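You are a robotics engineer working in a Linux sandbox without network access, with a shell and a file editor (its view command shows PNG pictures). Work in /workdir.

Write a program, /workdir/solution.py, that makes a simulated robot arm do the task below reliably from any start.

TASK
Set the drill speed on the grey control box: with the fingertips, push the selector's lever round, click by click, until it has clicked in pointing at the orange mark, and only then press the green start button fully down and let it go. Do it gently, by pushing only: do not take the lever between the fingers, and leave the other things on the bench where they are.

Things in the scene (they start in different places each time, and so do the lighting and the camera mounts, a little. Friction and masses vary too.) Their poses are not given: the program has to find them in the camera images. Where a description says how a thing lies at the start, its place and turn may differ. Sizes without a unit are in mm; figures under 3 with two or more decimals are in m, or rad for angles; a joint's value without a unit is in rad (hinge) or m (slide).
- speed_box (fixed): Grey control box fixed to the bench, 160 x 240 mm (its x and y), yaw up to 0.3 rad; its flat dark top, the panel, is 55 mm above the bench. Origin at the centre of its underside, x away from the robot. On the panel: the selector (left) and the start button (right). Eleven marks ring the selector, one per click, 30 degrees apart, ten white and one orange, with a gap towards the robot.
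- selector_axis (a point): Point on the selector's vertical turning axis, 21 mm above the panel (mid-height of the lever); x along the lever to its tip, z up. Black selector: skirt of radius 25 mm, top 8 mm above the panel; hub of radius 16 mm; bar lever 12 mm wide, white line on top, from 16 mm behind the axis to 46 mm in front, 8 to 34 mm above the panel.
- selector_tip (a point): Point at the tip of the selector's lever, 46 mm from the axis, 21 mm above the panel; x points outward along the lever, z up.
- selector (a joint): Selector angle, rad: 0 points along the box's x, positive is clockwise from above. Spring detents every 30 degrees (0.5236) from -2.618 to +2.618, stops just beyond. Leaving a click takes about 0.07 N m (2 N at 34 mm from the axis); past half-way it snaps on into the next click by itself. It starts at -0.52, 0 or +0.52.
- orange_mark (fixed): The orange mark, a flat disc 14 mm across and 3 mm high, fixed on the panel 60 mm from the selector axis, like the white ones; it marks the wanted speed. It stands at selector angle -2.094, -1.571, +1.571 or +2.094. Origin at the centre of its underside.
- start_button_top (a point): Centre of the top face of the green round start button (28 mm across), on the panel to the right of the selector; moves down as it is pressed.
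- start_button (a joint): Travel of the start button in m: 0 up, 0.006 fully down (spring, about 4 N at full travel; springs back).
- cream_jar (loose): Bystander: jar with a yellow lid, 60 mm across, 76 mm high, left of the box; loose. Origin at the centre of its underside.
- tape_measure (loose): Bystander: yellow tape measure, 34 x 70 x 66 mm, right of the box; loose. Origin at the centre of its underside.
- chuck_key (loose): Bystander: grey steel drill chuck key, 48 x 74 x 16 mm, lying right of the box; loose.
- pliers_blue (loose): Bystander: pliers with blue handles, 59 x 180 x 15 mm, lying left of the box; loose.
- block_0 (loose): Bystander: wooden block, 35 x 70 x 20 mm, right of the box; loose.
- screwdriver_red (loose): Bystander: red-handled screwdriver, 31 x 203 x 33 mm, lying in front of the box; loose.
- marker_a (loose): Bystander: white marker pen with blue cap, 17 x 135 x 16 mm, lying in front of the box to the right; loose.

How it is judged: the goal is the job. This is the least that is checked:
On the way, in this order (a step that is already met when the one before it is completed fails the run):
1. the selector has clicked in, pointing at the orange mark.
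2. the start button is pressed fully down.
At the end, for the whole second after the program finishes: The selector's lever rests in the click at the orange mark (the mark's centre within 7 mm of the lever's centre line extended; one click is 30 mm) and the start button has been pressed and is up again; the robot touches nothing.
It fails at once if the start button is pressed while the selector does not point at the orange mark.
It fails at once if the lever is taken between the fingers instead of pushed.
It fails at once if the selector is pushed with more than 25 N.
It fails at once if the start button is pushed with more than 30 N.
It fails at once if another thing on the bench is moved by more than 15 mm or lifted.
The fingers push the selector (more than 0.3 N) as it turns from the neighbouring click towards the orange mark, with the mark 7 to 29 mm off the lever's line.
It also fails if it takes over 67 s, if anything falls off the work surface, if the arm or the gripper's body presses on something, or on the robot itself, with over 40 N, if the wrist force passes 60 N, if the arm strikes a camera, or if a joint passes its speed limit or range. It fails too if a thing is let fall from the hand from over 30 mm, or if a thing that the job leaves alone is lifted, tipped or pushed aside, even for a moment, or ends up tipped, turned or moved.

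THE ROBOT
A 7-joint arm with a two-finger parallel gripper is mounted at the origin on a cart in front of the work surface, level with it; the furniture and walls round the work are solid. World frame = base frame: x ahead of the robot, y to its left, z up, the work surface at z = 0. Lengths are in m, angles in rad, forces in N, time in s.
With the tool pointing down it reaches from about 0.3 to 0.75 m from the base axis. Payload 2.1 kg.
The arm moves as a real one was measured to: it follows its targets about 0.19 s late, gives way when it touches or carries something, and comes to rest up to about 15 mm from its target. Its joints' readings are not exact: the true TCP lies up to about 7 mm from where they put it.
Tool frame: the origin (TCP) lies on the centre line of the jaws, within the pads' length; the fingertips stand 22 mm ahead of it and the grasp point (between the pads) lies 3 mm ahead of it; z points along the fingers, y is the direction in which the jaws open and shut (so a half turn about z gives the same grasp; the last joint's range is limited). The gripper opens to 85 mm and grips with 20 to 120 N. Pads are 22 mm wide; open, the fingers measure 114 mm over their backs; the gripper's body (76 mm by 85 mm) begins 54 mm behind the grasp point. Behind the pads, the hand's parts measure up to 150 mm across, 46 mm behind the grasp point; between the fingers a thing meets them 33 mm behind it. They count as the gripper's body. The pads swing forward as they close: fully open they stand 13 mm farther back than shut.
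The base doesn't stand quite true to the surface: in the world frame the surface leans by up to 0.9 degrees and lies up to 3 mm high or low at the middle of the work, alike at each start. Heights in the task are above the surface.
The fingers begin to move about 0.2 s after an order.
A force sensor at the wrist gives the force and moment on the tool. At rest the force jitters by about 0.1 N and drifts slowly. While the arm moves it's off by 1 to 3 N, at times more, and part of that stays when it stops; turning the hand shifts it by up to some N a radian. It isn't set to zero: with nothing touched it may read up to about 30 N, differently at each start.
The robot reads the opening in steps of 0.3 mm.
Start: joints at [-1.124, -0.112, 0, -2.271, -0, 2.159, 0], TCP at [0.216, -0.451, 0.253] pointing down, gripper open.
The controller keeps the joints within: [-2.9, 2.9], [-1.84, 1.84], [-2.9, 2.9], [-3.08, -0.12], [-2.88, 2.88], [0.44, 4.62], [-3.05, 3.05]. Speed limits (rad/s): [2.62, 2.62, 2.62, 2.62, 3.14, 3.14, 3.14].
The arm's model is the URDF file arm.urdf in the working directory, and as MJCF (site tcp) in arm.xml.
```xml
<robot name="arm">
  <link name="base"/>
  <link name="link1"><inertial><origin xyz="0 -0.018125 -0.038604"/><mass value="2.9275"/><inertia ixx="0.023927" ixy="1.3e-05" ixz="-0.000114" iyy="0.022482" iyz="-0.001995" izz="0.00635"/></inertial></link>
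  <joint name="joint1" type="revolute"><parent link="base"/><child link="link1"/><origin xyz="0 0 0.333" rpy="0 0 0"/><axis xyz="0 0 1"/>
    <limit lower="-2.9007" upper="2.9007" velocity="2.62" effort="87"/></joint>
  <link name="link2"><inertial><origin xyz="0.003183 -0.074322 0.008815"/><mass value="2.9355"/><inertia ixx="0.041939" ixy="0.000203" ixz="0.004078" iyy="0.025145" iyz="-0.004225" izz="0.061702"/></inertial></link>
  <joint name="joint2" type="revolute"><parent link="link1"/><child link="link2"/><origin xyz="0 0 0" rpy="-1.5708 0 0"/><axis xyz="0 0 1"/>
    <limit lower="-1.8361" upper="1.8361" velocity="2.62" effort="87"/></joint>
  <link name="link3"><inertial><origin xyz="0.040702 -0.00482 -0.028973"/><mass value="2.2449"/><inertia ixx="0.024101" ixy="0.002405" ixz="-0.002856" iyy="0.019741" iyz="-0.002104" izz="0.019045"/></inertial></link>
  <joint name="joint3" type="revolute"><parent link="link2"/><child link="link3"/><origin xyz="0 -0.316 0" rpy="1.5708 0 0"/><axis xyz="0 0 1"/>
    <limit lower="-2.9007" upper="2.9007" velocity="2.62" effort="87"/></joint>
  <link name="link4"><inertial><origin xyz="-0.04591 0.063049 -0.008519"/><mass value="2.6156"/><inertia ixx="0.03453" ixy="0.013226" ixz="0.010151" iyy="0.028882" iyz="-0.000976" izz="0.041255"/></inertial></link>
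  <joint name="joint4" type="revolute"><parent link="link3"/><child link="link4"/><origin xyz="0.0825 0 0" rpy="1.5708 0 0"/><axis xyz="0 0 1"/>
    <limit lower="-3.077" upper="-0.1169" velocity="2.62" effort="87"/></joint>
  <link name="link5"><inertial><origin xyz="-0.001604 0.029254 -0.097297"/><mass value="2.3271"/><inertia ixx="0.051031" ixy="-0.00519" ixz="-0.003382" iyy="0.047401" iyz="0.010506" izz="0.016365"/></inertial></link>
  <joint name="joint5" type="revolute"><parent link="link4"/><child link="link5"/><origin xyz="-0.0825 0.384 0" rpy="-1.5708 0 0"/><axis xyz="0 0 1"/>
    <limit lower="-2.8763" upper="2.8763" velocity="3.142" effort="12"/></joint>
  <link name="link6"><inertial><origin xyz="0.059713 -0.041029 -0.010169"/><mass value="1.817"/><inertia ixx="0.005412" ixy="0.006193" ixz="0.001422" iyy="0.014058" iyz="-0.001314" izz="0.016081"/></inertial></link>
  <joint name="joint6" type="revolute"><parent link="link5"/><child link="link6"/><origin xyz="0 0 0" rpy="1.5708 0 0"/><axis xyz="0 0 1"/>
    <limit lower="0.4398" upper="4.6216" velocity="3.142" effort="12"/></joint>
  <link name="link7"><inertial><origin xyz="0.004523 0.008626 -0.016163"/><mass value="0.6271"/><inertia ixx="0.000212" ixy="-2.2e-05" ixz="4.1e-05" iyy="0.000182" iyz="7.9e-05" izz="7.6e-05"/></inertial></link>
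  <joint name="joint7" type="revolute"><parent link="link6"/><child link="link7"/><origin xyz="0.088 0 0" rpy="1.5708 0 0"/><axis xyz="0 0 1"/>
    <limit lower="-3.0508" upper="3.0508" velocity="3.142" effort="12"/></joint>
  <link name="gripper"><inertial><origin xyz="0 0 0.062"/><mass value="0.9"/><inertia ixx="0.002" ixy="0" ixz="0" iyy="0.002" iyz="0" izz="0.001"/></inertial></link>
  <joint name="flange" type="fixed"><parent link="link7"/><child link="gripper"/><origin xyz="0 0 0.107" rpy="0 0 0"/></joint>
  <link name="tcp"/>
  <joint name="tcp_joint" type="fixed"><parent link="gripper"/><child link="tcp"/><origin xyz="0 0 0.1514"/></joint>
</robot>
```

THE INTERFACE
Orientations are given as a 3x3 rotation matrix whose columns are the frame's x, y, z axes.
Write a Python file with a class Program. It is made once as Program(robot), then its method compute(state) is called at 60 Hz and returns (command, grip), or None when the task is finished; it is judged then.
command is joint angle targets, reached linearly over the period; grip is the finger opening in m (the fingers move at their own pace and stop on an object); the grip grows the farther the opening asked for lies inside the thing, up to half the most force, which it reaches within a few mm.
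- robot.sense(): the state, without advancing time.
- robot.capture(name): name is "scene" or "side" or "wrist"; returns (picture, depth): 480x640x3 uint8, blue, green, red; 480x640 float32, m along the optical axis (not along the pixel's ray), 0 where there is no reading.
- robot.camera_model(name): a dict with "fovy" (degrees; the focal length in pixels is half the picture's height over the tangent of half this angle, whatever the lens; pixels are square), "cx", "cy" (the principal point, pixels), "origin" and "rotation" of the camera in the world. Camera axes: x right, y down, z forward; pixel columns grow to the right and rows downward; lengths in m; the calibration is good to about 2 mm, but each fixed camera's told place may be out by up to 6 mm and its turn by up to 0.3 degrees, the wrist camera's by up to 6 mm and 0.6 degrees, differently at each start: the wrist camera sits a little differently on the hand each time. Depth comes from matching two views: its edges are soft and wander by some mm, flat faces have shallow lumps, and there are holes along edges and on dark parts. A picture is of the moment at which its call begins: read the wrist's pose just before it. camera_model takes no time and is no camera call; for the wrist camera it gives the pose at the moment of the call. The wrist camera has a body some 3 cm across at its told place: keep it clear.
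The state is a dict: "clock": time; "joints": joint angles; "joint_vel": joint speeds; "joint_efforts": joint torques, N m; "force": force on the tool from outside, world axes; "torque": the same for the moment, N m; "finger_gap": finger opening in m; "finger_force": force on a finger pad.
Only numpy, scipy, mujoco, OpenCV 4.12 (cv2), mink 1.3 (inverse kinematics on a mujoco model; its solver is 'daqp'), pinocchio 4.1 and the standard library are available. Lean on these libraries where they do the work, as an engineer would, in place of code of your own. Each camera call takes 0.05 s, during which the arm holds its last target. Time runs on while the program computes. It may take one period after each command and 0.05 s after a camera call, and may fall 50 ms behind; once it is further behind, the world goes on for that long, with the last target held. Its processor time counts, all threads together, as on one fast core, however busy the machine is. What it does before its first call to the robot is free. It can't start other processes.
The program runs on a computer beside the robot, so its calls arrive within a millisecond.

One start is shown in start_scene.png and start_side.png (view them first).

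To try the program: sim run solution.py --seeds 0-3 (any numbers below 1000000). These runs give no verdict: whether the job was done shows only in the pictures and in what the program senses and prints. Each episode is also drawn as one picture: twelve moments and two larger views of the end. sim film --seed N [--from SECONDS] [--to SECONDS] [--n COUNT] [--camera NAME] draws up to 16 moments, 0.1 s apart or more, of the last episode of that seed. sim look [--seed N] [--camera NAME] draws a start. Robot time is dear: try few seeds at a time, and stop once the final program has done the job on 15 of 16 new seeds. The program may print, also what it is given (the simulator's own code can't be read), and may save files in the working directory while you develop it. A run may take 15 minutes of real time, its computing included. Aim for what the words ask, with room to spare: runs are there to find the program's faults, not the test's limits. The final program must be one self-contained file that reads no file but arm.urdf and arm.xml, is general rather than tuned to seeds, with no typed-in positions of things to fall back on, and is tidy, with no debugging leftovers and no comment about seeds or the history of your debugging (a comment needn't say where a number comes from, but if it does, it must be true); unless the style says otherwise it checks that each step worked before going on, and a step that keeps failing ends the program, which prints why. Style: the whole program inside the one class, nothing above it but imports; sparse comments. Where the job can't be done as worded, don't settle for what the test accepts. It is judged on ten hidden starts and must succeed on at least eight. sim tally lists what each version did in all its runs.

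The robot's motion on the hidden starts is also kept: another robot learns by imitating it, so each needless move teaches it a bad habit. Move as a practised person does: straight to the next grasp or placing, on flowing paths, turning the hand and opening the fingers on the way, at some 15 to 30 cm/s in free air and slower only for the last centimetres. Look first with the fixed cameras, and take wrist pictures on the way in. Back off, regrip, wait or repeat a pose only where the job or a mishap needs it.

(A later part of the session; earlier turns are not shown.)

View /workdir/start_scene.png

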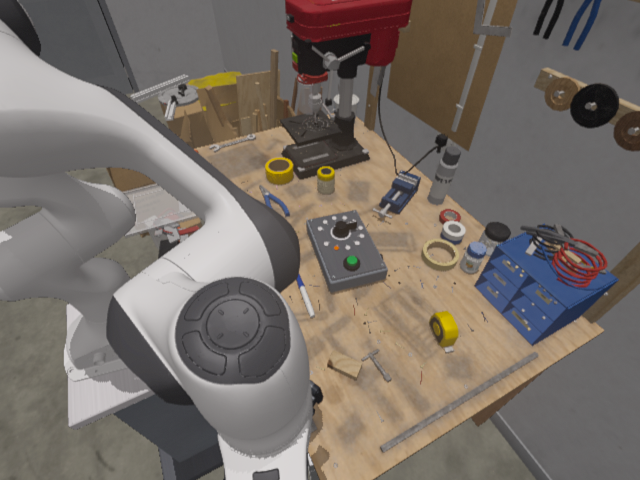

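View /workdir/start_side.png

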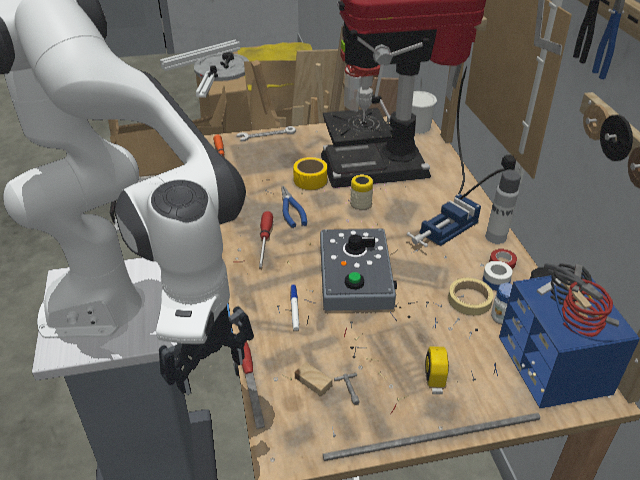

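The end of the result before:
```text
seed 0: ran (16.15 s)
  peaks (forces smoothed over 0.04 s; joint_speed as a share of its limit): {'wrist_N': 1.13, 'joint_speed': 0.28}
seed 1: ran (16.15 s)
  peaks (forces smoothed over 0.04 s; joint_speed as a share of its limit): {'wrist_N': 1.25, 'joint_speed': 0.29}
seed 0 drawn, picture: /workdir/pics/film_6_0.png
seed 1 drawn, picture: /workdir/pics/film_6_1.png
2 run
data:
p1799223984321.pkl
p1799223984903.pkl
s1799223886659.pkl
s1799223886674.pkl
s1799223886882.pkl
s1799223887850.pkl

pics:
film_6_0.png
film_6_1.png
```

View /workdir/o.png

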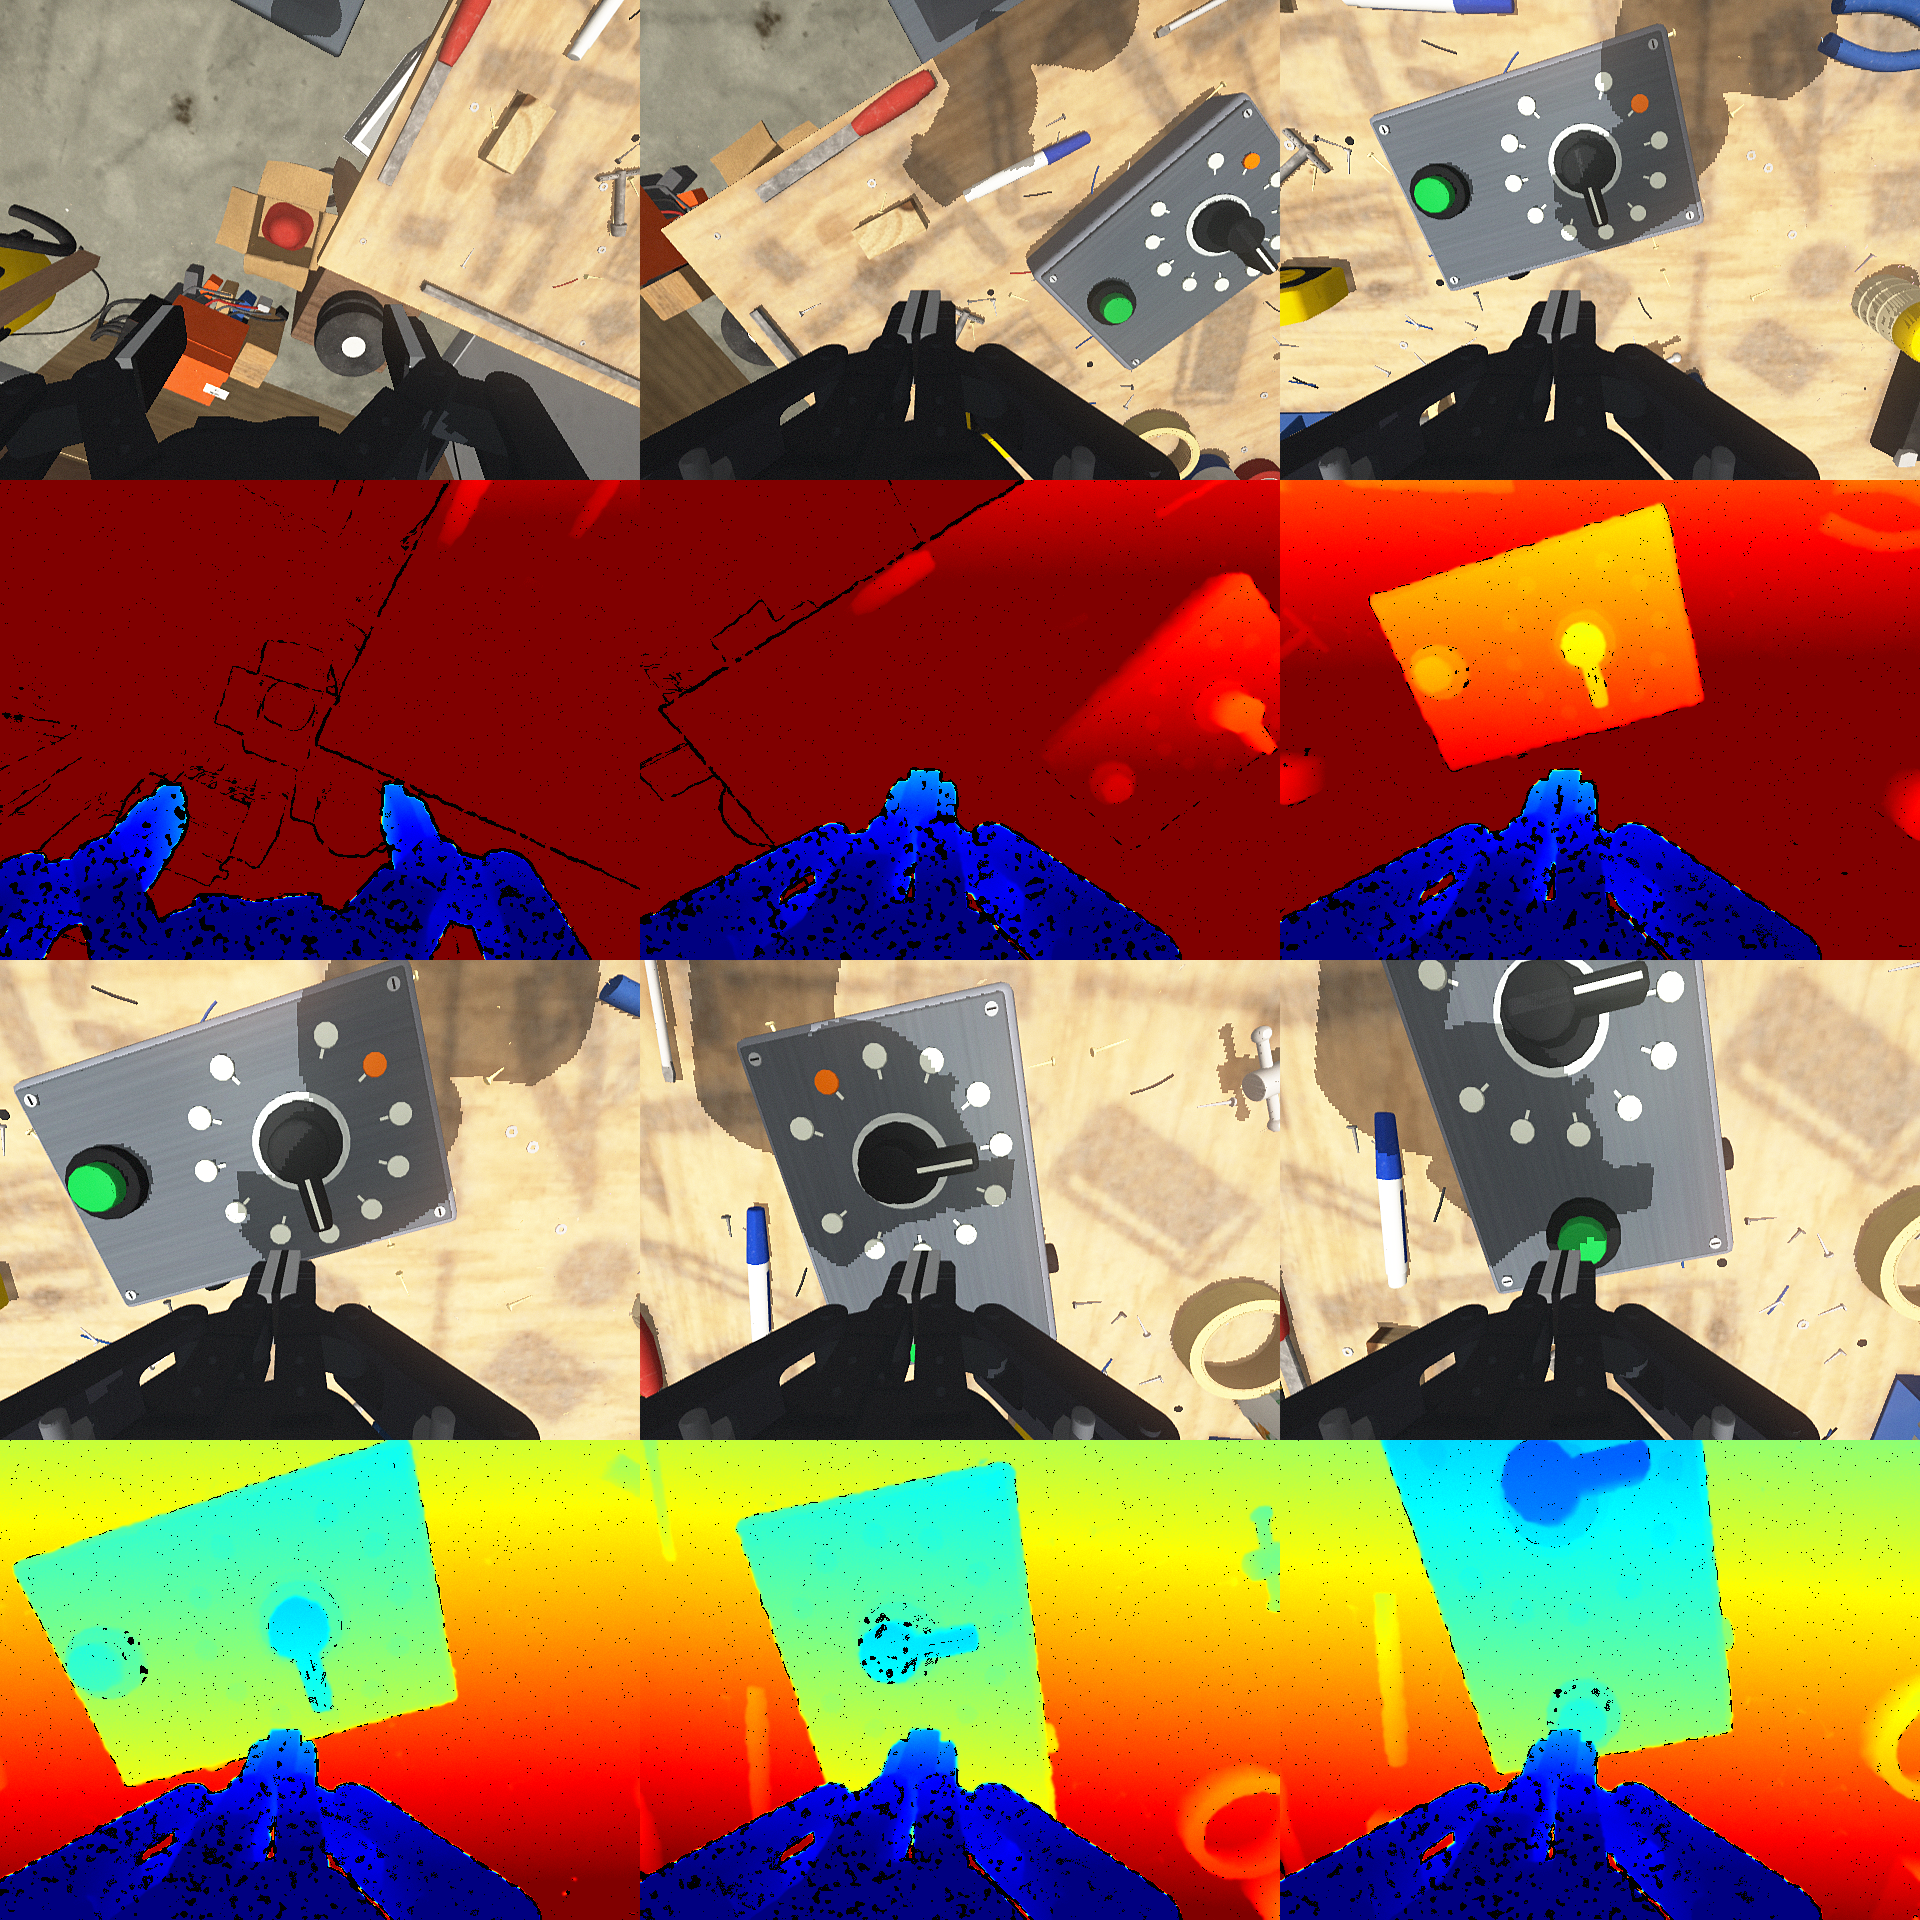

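```bash
cd /workdir; cat > a.py <<'E'
import pickle,glob,numpy as np,cv2,mujoco
np.set_printoptions(precision=1,suppress=True,linewidth=170)
M=mujoco.MjModel.from_xml_path('arm.xml'); Dd=mujoco.MjData(M)
def fk(q):
    Dd.qpos[:]=q; mujoco.mj_kinematics(M,Dd); return Dd.site_xpos[0].copy(),Dd.site_xmat[0].reshape(3,3).copy()
def cloud(m,d):
    f=240/np.tan(np.radians(m['fovy'])/2)
    u,v=np.meshgrid(np.arange(640),np.arange(480))
    return np.stack([(u-m['cx'])/f*d,(v-m['cy'])/f*d,d],-1)@m['rotation'].T+m['origin']
if __name__=='__main__':
  T=[]
  for k,fn in enumerate(sorted(glob.glob('data/p*.pkl'))):
    L,pics=pickle.load(open(fn,'rb'))
    t=np.array([l[0]['clock'] for l in L]); Q=np.array([l[1] for l in L])
    for i in range(0,len(L),15 if k==0 else 45):
        st=L[i][0]; qd=np.array([np.interp(t[i]-.19,t,Q[:,j]) for j in range(7)])
        print('%.2f'%t[i],fk(qd)[0]*1e3,(fk(st['joints'])[0]-fk(qd)[0])*1e3,(st['joints']-qd)*1e3,st['force']-L[0][0]['force'],round(st['finger_gap']*1e3,1))
    for n,st,m,im,d in pics:
        p,R=fk(st['joints']); P=cloud(m,d)
        h=cv2.cvtColor(im,cv2.COLOR_BGR2HSV)
        g=(h[...,0]>55)&(h[...,0]<85)&(h[...,1]>120)&(h[...,2]>60)&(d>0)&(abs(P[...,2]-.06)<.03)
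        if n=='wrist':
            print('cam',R.T@(m['origin']-p)*1e3)
            if g.sum()>50:
                b=np.median(P[g],0); r=np.linalg.norm(P[...,:2]-b[:2],axis=-1)
                print(' btn',b*1e3,[round(1e3*float(np.median(P[(abs(r-x)<.001)&(d>.145)][:,2])-b[2]),1) for x in np.arange(.002,.034,.003)])
            Pt=(P-p)@R
            if st['finger_gap']<.01:
                f=(d>0)&(d<.17)&(abs(Pt[...,1])<.02)&(Pt[...,2]<.035)
                print(' finger',[(z,np.round(np.percentile(Pt[f&(abs(Pt[...,2]*1e3-z)<1.5)][:,:2],[3,50,97],axis=0).T.ravel()*1e3,1).tolist()) for z in (0,10,16) if (f&(abs(Pt[...,2]*1e3-z)<1.5)).any()],np.percentile(Pt[f][:,2],99.5)*1e3)
    n,st,m,im,d=pics[3]
    T.append(np.hstack([cv2.resize(im[270:370,230:350],None,fx=6,fy=6,interpolation=0),cv2.resize(cv2.applyColorMap(np.clip((d[270:370,230:350]-.11)/.06*255,0,255).astype('u1'),2),None,fx=6,fy=6,interpolation=0)]))
  cv2.imwrite('o.png',np.vstack(T))
E
python a.py
```

View /workdir/o.png

View /workdir/pics/film_6_0.png

```text
0.00 [ 215.7 -450.2  252.5] [ 0. -0. -0.] [-0.   1.3 -0.   1.9  0.  -2.5 -0. ] [0. 0. 0.] 85.4
0.40 [ 215.8 -450.1  252.5] [-0.3  0.3 -0.5] [-0.3  1.5 -0.   0.9  0.  -2.6  0.1] [ 0.1 -0.   0.1] 79.9
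0.65 [ 227.4 -436.4  251.5] [-1.8 -4.  -3.4] [-7.  19.9  0.  15.7  0.  -7.8  6.4] [-0.8 -0.7 -0.6] 44.0
0.90 [ 266.  -390.8  248. ] [ 0.2 -7.3 -5.6] [ -8.7  43.    0.5  37.4   0.  -21.4  15.9] [-0.5 -0.4 -0.1] 4.6
1.15 [ 321.1 -325.7  243.1] [ 2.5 -4.3 -3.6] [ -7.3  36.9   4.8  34.8   0.  -24.5  25.4] [-0.8 -0.4 -1.3] 0.0
1.40 [ 369.6 -268.3  238.7] [ 1.2  0.4 -2.6] [ -3.9  20.7   6.6  19.7   0.  -21.6  29.2] [ 1.5  1.3 -0.4] 0.0
1.65 [ 393.1 -240.5  236.6] [-1.   3.5 -0.8] [ -1.    5.4   6.6   7.9   0.  -21.3  29. ] [ 0.4  1.7 -0.1] 0.0
1.90 [ 395.5 -237.6  236.4] [-1.6  3.3 -0.5] [ -1.7   3.3   6.6   6.4   0.  -21.   20.5] [0.2 0.1 0. ] 0.0
2.20 [ 395.5 -237.6  236.4] [-1.6  3.3 -0.5] [ -1.8   3.3   6.6   6.4   0.  -20.9  18.6] [ 0.1  0.2 -0. ] 0.0
2.45 [ 402.9 -229.   235.7] [-4.8  0.2  0.1] [-11.   -2.8   6.6   1.1   0.  -19.5  11.3] [-0.5 -1.2  0.3] 0.0
2.70 [ 436.1 -189.7  232.7] [-11.   -0.7   0. ] [-17.  -22.5   6.6 -21.8   0.  -10.8  -2.8] [-0.4 -1.2  0.7] 0.0
2.95 [ 489.6 -126.4  227.9] [-14.4  -0.7   2.1] [-15.1 -38.9   6.6 -37.8   0.   -6.4  -5.7] [-1.2 -0.2  0.3] 0.0
3.20 [541.3 -65.3 223.2] [-13.2   0.4   1.5] [ -8.9 -39.6   6.6 -46.    0.    7.4   5.9] [ 1.7  1.  -1.1] 0.0
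3.45 [570.5 -30.8 220.6] [-7.5  2.5 -2.9] [ -3.  -21.9   6.6 -38.9   0.   23.8  21. ] [0.7 1.4 0.4] 0.0
3.70 [575.4 -25.1 220.2] [-2.2  2.3 -5.1] [ -2.7  -5.6   6.4 -24.    0.   27.2  19.6] [ 0.4  0.2 -0.4] 0.0
3.95 [575.4 -25.1 220.2] [-1.4  2.3 -4.4] [ -2.7  -5.3   6.4 -22.    0.   27.2  18. ] [ 0.2  0.5 -0.2] 0.0
4.20 [575.4 -25.1 220.2] [-1.4  2.2 -4.4] [ -2.7  -5.3   6.4 -22.    0.   27.2  17.8] [ 0.1  0.5 -0.1] 0.0
4.50 [575.4 -25.1 220.2] [-1.4  2.2 -4.4] [ -2.7  -5.3   6.4 -22.    0.   27.2  17.8] [ 0.2  0.7 -0. ] 0.0
4.75 [575.4 -25.1 215. ] [-1.9  2.3 -1.3] [ -2.7  -8.    6.4 -16.2   0.   15.1  17.8] [0.3 0.6 0.7] 0.0
5.00 [575.4 -25.1 187.2] [-3.1  2.4  5. ] [ -2.7 -10.2   6.4   2.6   0.  -22.3  17.8] [-0.2 -0.   1. ] 0.0
5.25 [575.4 -25.1 155.3] [-3.4  2.4  0.9] [ -2.7  -1.9   6.4   4.2   0.  -22.1  17.8] [ 0.1  0.9 -1.5] 0.0
5.50 [575.4 -25.1 145.2] [-3.1  2.4 -3.4] [ -2.7   7.9   6.4   6.5   0.  -18.5  17.8] [ 0.2  0.2 -0.3] 0.0
5.75 [575.4 -25.1 145.2] [-2.7  2.4 -3.3] [ -2.7   8.    6.4   6.5   0.  -17.   17.8] [0.1 0.5 0. ] 0.0
6.00 [575.4 -25.1 145.2] [-2.7  2.4 -3.3] [ -2.7   8.    6.4   6.5   0.  -16.9  17.8] [-0.   0.2  0.1] 0.0
6.30 [575.4 -25.1 145.2] [-2.7  2.4 -3.3] [ -2.7   8.    6.4   6.5   0.  -16.9  17.8] [0.1 0.3 0.1] 0.0
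6.55 [575.3 -25.1 145.2] [-2.7  2.5 -3.3] [ -2.6   8.1   6.3   6.7   0.  -17.   15.7] [0.1 0.4 0.1] 0.0
6.80 [574.7 -25.7 145.2] [-2.1  1.8 -3.3] [ -1.6   9.5   4.3   8.8   0.  -17.7  -4.1] [ 0.   0.6 -0.4] 0.0
7.05 [573.1 -27.3 145.2] [-0.6  1.9 -3.3] [  1.4  13.5   1.7  14.8   0.  -19.6 -12. ] [ 0.6  0.4 -0.2] 0.0
7.30 [570.3 -30.2 145.2] [ 1.3  2.5 -4.2] [  4.3  20.4   0.1  22.6   0.  -21.9 -17. ] [ 0.1 -0.2 -0.3] 0.0
7.55 [566.4 -34.  145.2] [ 2.6  2.2 -6.2] [  4.5  28.   -0.3  28.2   0.  -21.6 -22.5] [-0.  -0.1 -0. ] 0.0
7.80 [561.9 -38.5 145.2] [ 2.9  2.1 -6.4] [  4.7  29.5  -0.6  29.7   0.  -22.3 -26.8] [-0.2  0.   0.8] 0.0
8.05 [557.2 -43.2 145.2] [ 2.8  2.2 -6.1] [  4.9  28.8  -0.7  29.3   0.  -23.1 -28.9] [-0.4  0.8 -0.5] 0.0
8.30 [552.9 -47.5 145.2] [ 2.5  2.1 -6.1] [  5.   28.4  -0.7  28.5   0.  -23.3 -28.8] [-0.4  0.6  0.6] 0.0
8.55 [549.3 -51.1 145.2] [ 2.2  2.1 -6.1] [  4.9  27.8  -0.7  27.7   0.  -23.5 -26.4] [-0.1  0.4 -0. ] 0.0
8.80 [546.9 -53.5 145.2] [ 1.9  2.1 -6. ] [  4.9  27.1  -0.7  26.7   0.  -23.6 -22. ] [ 0.1 -0.  -0.2] 0.0
9.05 [545.7 -54.7 145.2] [ 1.6  2.1 -6. ] [  4.8  26.3  -0.7  25.8   0.  -23.6 -16.5] [ 0.3  0.  -0.2] 0.0
9.30 [545.4 -55.1 145.2] [ 1.4  2.1 -5.9] [  4.7  25.8  -0.7  25.2   0.  -23.4 -11. ] [0.1 0.2 0.1] 0.0
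9.55 [545.4 -55.1 145.2] [ 1.4  2.  -6. ] [  4.7  25.8  -0.7  25.    0.  -23.4  -8.4] [0.1 0.1 0. ] 0.0
9.80 [545.4 -55.1 145.2] [ 1.4  2.  -6. ] [  4.7  25.8  -0.7  25.    0.  -23.4  -8.1] [-0.   0.1  0.1] 0.0
10.10 [545.4 -55.1 145.2] [ 1.4  2.  -6. ] [  4.7  25.8  -0.7  25.    0.  -23.4  -8. ] [-0.   0.1 -0. ] 0.0
10.35 [545.4 -55.4 145.1] [ 1.3  2.1 -5.9] [  4.8  25.6  -0.7  24.9   0.  -23.4  -7.5] [0.  0.1 0.2] 0.0
10.60 [545.4 -62.7 143.7] [ 0.8  3.6 -4.7] [  7.5  21.1  -0.7  21.9   0.  -23.9   5.9] [ 0.7  0.4 -0.2] 0.0
10.85 [545.4 -82.  140.1] [-1.2  4.9 -1.4] [  9.2   8.2  -0.8  12.9   0.  -25.4  20.2] [-0.4  1.   0.5] 0.0
11.10 [ 545.4 -106.8  135.5] [-4.4  4.2  1. ] [  7.4  -5.8  -1.3  -0.5   0.  -23.4  20.3] [-0.3 -0.1  0.4] 0.0
11.35 [ 545.4 -126.6  131.8] [-7.8  4.2 -0.5] [  5.8 -11.4  -1.4 -13.5   0.  -16.1  19.2] [ 0.1  0.3 -0.1] 0.0
11.60 [ 545.4 -134.7  130.2] [-7.9  4.3 -1. ] [  5.6 -10.9  -1.4 -14.4   0.  -15.   18.7] [-0.1 -0.1 -0.1] 0.0
11.85 [ 545.4 -135.1  130.2] [-7.4  4.3 -0.9] [  5.9 -10.2  -1.4 -13.    0.  -15.1  18.6] [-0.1 -0.   0. ] 0.0
12.10 [ 545.4 -135.1  130.2] [-7.4  4.3 -0.8] [  5.9 -10.1  -1.4 -12.9   0.  -15.1  18.6] [ 0.1  0.  -0.2] 0.0
12.35 [ 545.4 -135.1  130.2] [-7.4  4.3 -0.8] [  5.9 -10.2  -1.4 -12.9   0.  -15.1  18.6] [ 0.1 -0.1 -0.1] 0.0
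12.75 [ 545.4 -135.1  130.2] [-7.4  4.3 -0.8] [  5.9 -10.2  -1.4 -12.9   0.  -15.1  18.6] [-0.1 -0.1 -0. ] 0.0
13.00 [ 545.4 -135.1  129.2] [-7.3  4.3 -0.3] [  5.9 -10.9  -1.4 -12.5   0.  -16.5  18.6] [ 0.  -0.3  0.2] 0.0
13.25 [ 545.4 -135.1  126. ] [-7.   4.2  0.1] [  5.9 -11.   -1.4 -11.1   0.  -17.7  18.6] [0.2 0.3 0.3] 0.0
13.50 [ 545.4 -135.1  121.4] [-6.6  4.1  0.1] [  5.9  -9.6  -1.4  -9.4   0.  -18.4  18.6] [-0.1  0.1  0.2] 0.0
13.75 [ 545.4 -135.1  117.3] [-6.3  4.1 -0.2] [  5.9  -8.2  -1.4  -8.    0.  -18.8  18.6] [0.2 0.  0.1] 0.0
14.00 [ 545.4 -135.1  115.4] [-6.2  4.  -0.5] [  5.9  -7.2  -1.4  -7.3   0.  -18.8  18.6] [ 0.   0.1 -0.1] 0.0
14.25 [ 545.4 -135.1  115.2] [-6.1  4.  -0.5] [  5.9  -7.1  -1.4  -7.2   0.  -18.7  18.6] [-0.   0.2  0.1] 0.0
14.50 [ 545.4 -135.1  115.2] [-6.1  4.  -0.5] [  5.9  -7.1  -1.4  -7.2   0.  -18.7  18.6] [-0.   0.2 -0.1] 0.0
14.75 [ 545.4 -135.1  115.2] [-6.1  4.  -0.5] [  5.9  -7.1  -1.4  -7.2   0.  -18.7  18.6] [ 0.   0.1 -0.1] 0.0
cam [ -78.2  -12.9 -119.8]
cam [ -78.2  -12.9 -119.8]
 btn [ 537.7 -139.    78.2] [0.9, 1.0, 0.5, -1.8, -8.6, -9.5, -16.9, -21.1, -21.2, -21.2, -21.5]
 finger [(0, [-8.5, -5.2, -0.4, -9.3, 1.5, 15.5]), (10, [-8.6, -6.4, 16.3, -9.5, 3.2, 16.4]), (16, [-8.1, -6.0, 7.3, -9.8, 1.6, 16.6])] 15.307375286034429
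cam [ -78.2  -12.9 -119.8]
 btn [ 545.1 -135.8   82.7] [0.8, 0.7, 0.5, -0.8, -8.4, -9.3, -13.6, -21.1, -21.4, -21.4, -21.4]
 finger [(0, [-8.6, -5.9, -2.0, -8.9, 2.6, 16.2]), (10, [-9.1, -7.4, -2.4, -8.1, 2.4, 15.3]), (16, [-8.7, -7.1, 18.7, -9.7, 2.0, 15.9])] 15.526209359899887
cam [ -78.2  -12.9 -119.8]
 btn [ 545.3 -133.4   82.6] [0.6, 0.6, 0.4, -1.8, -8.8, -9.8, -15.4, -21.5, -21.6, -21.6, -21.6]
 finger [(0, [-8.7, -5.8, 0.2, -9.3, 1.1, 16.2]), (10, [-9.0, -6.7, 5.7, -9.3, 2.3, 17.2]), (16, [-8.5, -7.3, 8.5, -9.3, 1.7, 16.3])] 16.27937506318363
cam [ -78.2  -12.9 -119.8]
 finger [(0, [-8.5, -7.1, 1.7, -9.3, 2.8, 16.8]), (10, [-8.9, -5.2, 12.5, -9.9, 1.9, 15.8]), (16, [-8.6, -7.2, 20.2, -9.8, 2.2, 15.1])] 17.06715848480613
cam [ -78.2  -12.9 -119.8]
 btn [ 540.9 -131.    81. ] [0.6, 0.6, 0.2, -0.8, -9.0, -11.2, -19.9, -21.4, -21.7, -21.7, -21.6]
 finger [(0, [-8.7, -6.9, 9.8, -9.7, 1.4, 16.2]), (10, [-9.0, -6.6, -2.1, -8.7, 2.3, 16.4]), (16, [-8.6, -7.5, 10.4, -9.8, 3.7, 14.3])] 16.49179114610106
cam [ -78.2  -12.9 -119.8]
 btn [ 542.4 -127.7   80.7] [1.1, 0.2, -0.8, -8.3, -10.6, -15.6, -20.9, -21.2, -21.4, -21.4, -21.4]
 finger [(0, [-8.6, -7.7, -0.5, -9.3, 3.3, 15.7]), (10, [-9.0, -7.1, -1.4, -8.8, 2.8, 16.6]), (16, [-8.6, -7.4, 2.6, -9.8, 3.1, 15.8])] 34.23565846296591
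0.00 [ 215.7 -450.2  252.5] [ 0. -0. -0.] [-0.   1.3 -0.   1.9  0.  -2.5 -0. ] [0. 0. 0.] 85.4
0.90 [ 263.9 -397.3  248.8] [-0.1 -6.7 -5.5] [ -8.2  39.5   0.3  33.7   0.  -18.9  16.3] [-1.1 -1.3 -0.5] 4.6
1.65 [ 385.7 -263.3  239.3] [-0.5  3.  -1.3] [ -0.8   8.4   5.8   9.9   0.  -21.1  29.2] [0.5 1.1 0.4] 0.0
2.45 [ 395.1 -253.   238.6] [-4.1  0.1 -0.4] [-10.    1.2   5.8   4.2   0.  -19.9  11.6] [-1.1 -0.5 -0.2] 0.0
3.20 [ 527.7 -107.1  228.3] [-12.4   2.3   0.9] [ -6.1 -35.7   5.8 -41.3   0.    3.6  25. ] [-0.4 -0.  -0.1] 0.0
3.95 [560.4 -71.2 225.8] [-2.6  2.2 -4. ] [ -2.5  -6.1   5.7 -20.2   0.   18.8  17.8] [-0.6 -0.1 -0.2] 0.0
4.75 [560.4 -71.2 220.6] [-3.   2.2 -0.9] [ -2.5  -8.5   5.7 -14.1   0.    6.5  17.5] [-0.8 -0.5  0.7] 0.0
5.50 [560.4 -71.2 150.8] [-2.9  2.3 -3.3] [ -2.5   7.9   5.7   6.5   0.  -18.6  17.5] [-0.6 -0.3 -0.5] 0.0
6.30 [560.4 -71.2 150.8] [-2.5  2.3 -3.2] [ -2.5   7.9   5.7   6.5   0.  -17.   17.5] [-0.5 -0.2 -0.1] 0.0
7.05 [558.1 -73.5 150.8] [-0.5  2.2 -3.2] [  2.   12.9   1.6  13.8   0.  -19.3 -11.7] [-0.5 -0.4  0.2] 0.0
7.80 [546.9 -84.7 150.8] [ 3.   2.1 -6.3] [  4.9  29.1  -0.4  28.7   0.  -21.9 -26.6] [-0.   0.5  0. ] 0.0
8.55 [534.3 -97.2 150.8] [ 2.3  2.1 -5.9] [  5.1  27.5  -0.6  26.9   0.  -23.2 -26.2] [ 0.2 -0.1 -0.2] 0.0
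9.30 [ 530.4 -101.2  150.8] [ 1.6  2.1 -5.8] [  4.9  25.7  -0.6  24.7   0.  -23.2 -10.8] [ 0.1 -0.1  0. ] 0.0
10.10 [ 530.4 -101.2  150.8] [ 1.5  2.1 -5.8] [  4.9  25.7  -0.6  24.6   0.  -23.1  -7.8] [ 0.1 -0.1  0.1] 0.0
10.85 [ 530.4 -128.2  145.7] [-2.2  5.4 -0.5] [  9.4   2.3  -0.7   6.9   0.  -24.2  20.3] [-0.1 -0.2 -0.2] 0.0
11.60 [ 530.4 -180.8  135.8] [-7.4  5.1 -0.9] [  5.7 -11.2  -1.2 -14.7   0.  -14.4  18.9] [ 0.1 -0.1 -0. ] 0.0
12.35 [ 530.4 -181.2  135.8] [-6.8  5.1 -1. ] [  6.   -9.9  -1.2 -13.    0.  -14.4  18.7] [ 0.3  0.1 -0.1] 0.0
13.25 [ 530.4 -181.2  131.6] [-6.5  5.   0.1] [  6.  -10.9  -1.2 -11.    0.  -17.5  18.7] [0.2 0.  0.1] 0.0
14.00 [ 530.4 -181.2  121. ] [-5.6  4.7 -0.4] [  6.   -6.9  -1.2  -6.7   0.  -18.9  18.7] [0.1 0.2 0.1] 0.0
14.75 [ 530.4 -181.2  120.8] [-5.5  4.6 -0.4] [  6.   -6.8  -1.2  -6.6   0.  -18.8  18.7] [0.  0.  0.1] 0.0
cam [ -78.2  -12.9 -119.8]
cam [ -78.2  -12.9 -119.8]
 btn [ 533.  -184.7   77.9] [1.0, 0.8, 0.6, -1.8, -8.3, -9.6, -17.0, -21.0, -21.1, -21.1, -21.4]
 finger [(0, [-7.7, -6.0, 0.1, -14.2, -2.5, 10.0]), (10, [-7.9, -6.1, 4.5, -14.7, -3.1, 9.7]), (16, [-7.3, -3.4, 14.1, -15.7, -1.0, 9.6])] 15.019728537762177
cam [ -78.2  -12.9 -119.8]
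 btn [ 537.6 -181.    83.8] [0.5, 0.5, 0.5, -0.9, -8.6, -9.5, -13.8, -21.3, -21.5, -21.5, -21.6]
 finger [(0, [-7.6, -5.4, -0.7, -15.4, -4.2, 9.7]), (10, [-7.8, -7.0, 5.4, -14.6, -1.4, 10.5]), (16, [-7.3, -6.2, 8.2, -15.9, -2.8, 12.9])] 15.821841518644073
cam [ -78.2  -12.9 -119.8]
 btn [ 538.  -178.2   83.6] [0.6, 0.4, 0.4, -1.8, -8.7, -9.8, -16.2, -21.5, -21.6, -21.6, -21.7]
 finger [(0, [-7.8, -6.4, 2.3, -15.0, -3.4, 9.9]), (10, [-7.8, -4.3, 7.7, -15.1, -0.4, 10.8]), (16, [-7.3, -6.4, 29.2, -15.5, -0.8, 12.4])] 16.492699473509994
cam [ -78.2  -12.9 -119.8]
 btn [ 531.5 -192.5   83.2] [0.3, 0.6, 1.9, 10.6, -1.0, 10.2, 21.2, -21.1, 26.1, 33.6, 30.8]
 finger [(0, [-7.7, -6.2, 4.0, -15.0, -3.4, 9.9]), (10, [-7.7, -3.9, 15.2, -15.6, -0.7, 11.2]), (16, [-7.6, -6.3, 14.3, -16.2, -1.6, 12.7])] 15.838498673344443
cam [ -78.2  -12.9 -119.8]
 btn [ 538.2 -181.9   81.2] [0.5, 0.4, 0.2, -1.3, -9.2, -10.6, -17.0, -21.2, -21.6, -21.6, -21.6]
 finger [(0, [-7.6, -6.5, 2.7, -14.9, -2.8, 10.0]), (10, [-7.7, -5.2, 7.1, -14.7, -1.8, 10.6]), (16, [-7.5, -6.3, 14.6, -15.3, -1.3, 12.8])] 17.39596029436262
cam [ -78.2  -12.9 -119.8]
 btn [ 540.4 -178.7   81.1] [0.7, 0.0, -0.5, -8.7, -9.9, -13.4, -20.9, -21.3, -21.4, -21.6, -21.6]
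 finger [(0, [-7.8, -6.5, 0.3, -15.0, -3.4, 9.8]), (10, [-7.6, -6.3, -0.2, -15.5, -3.1, 9.5]), (16, [-7.3, -6.2, 4.2, -16.0, -2.8, 10.3])] 20.147518409003393
```

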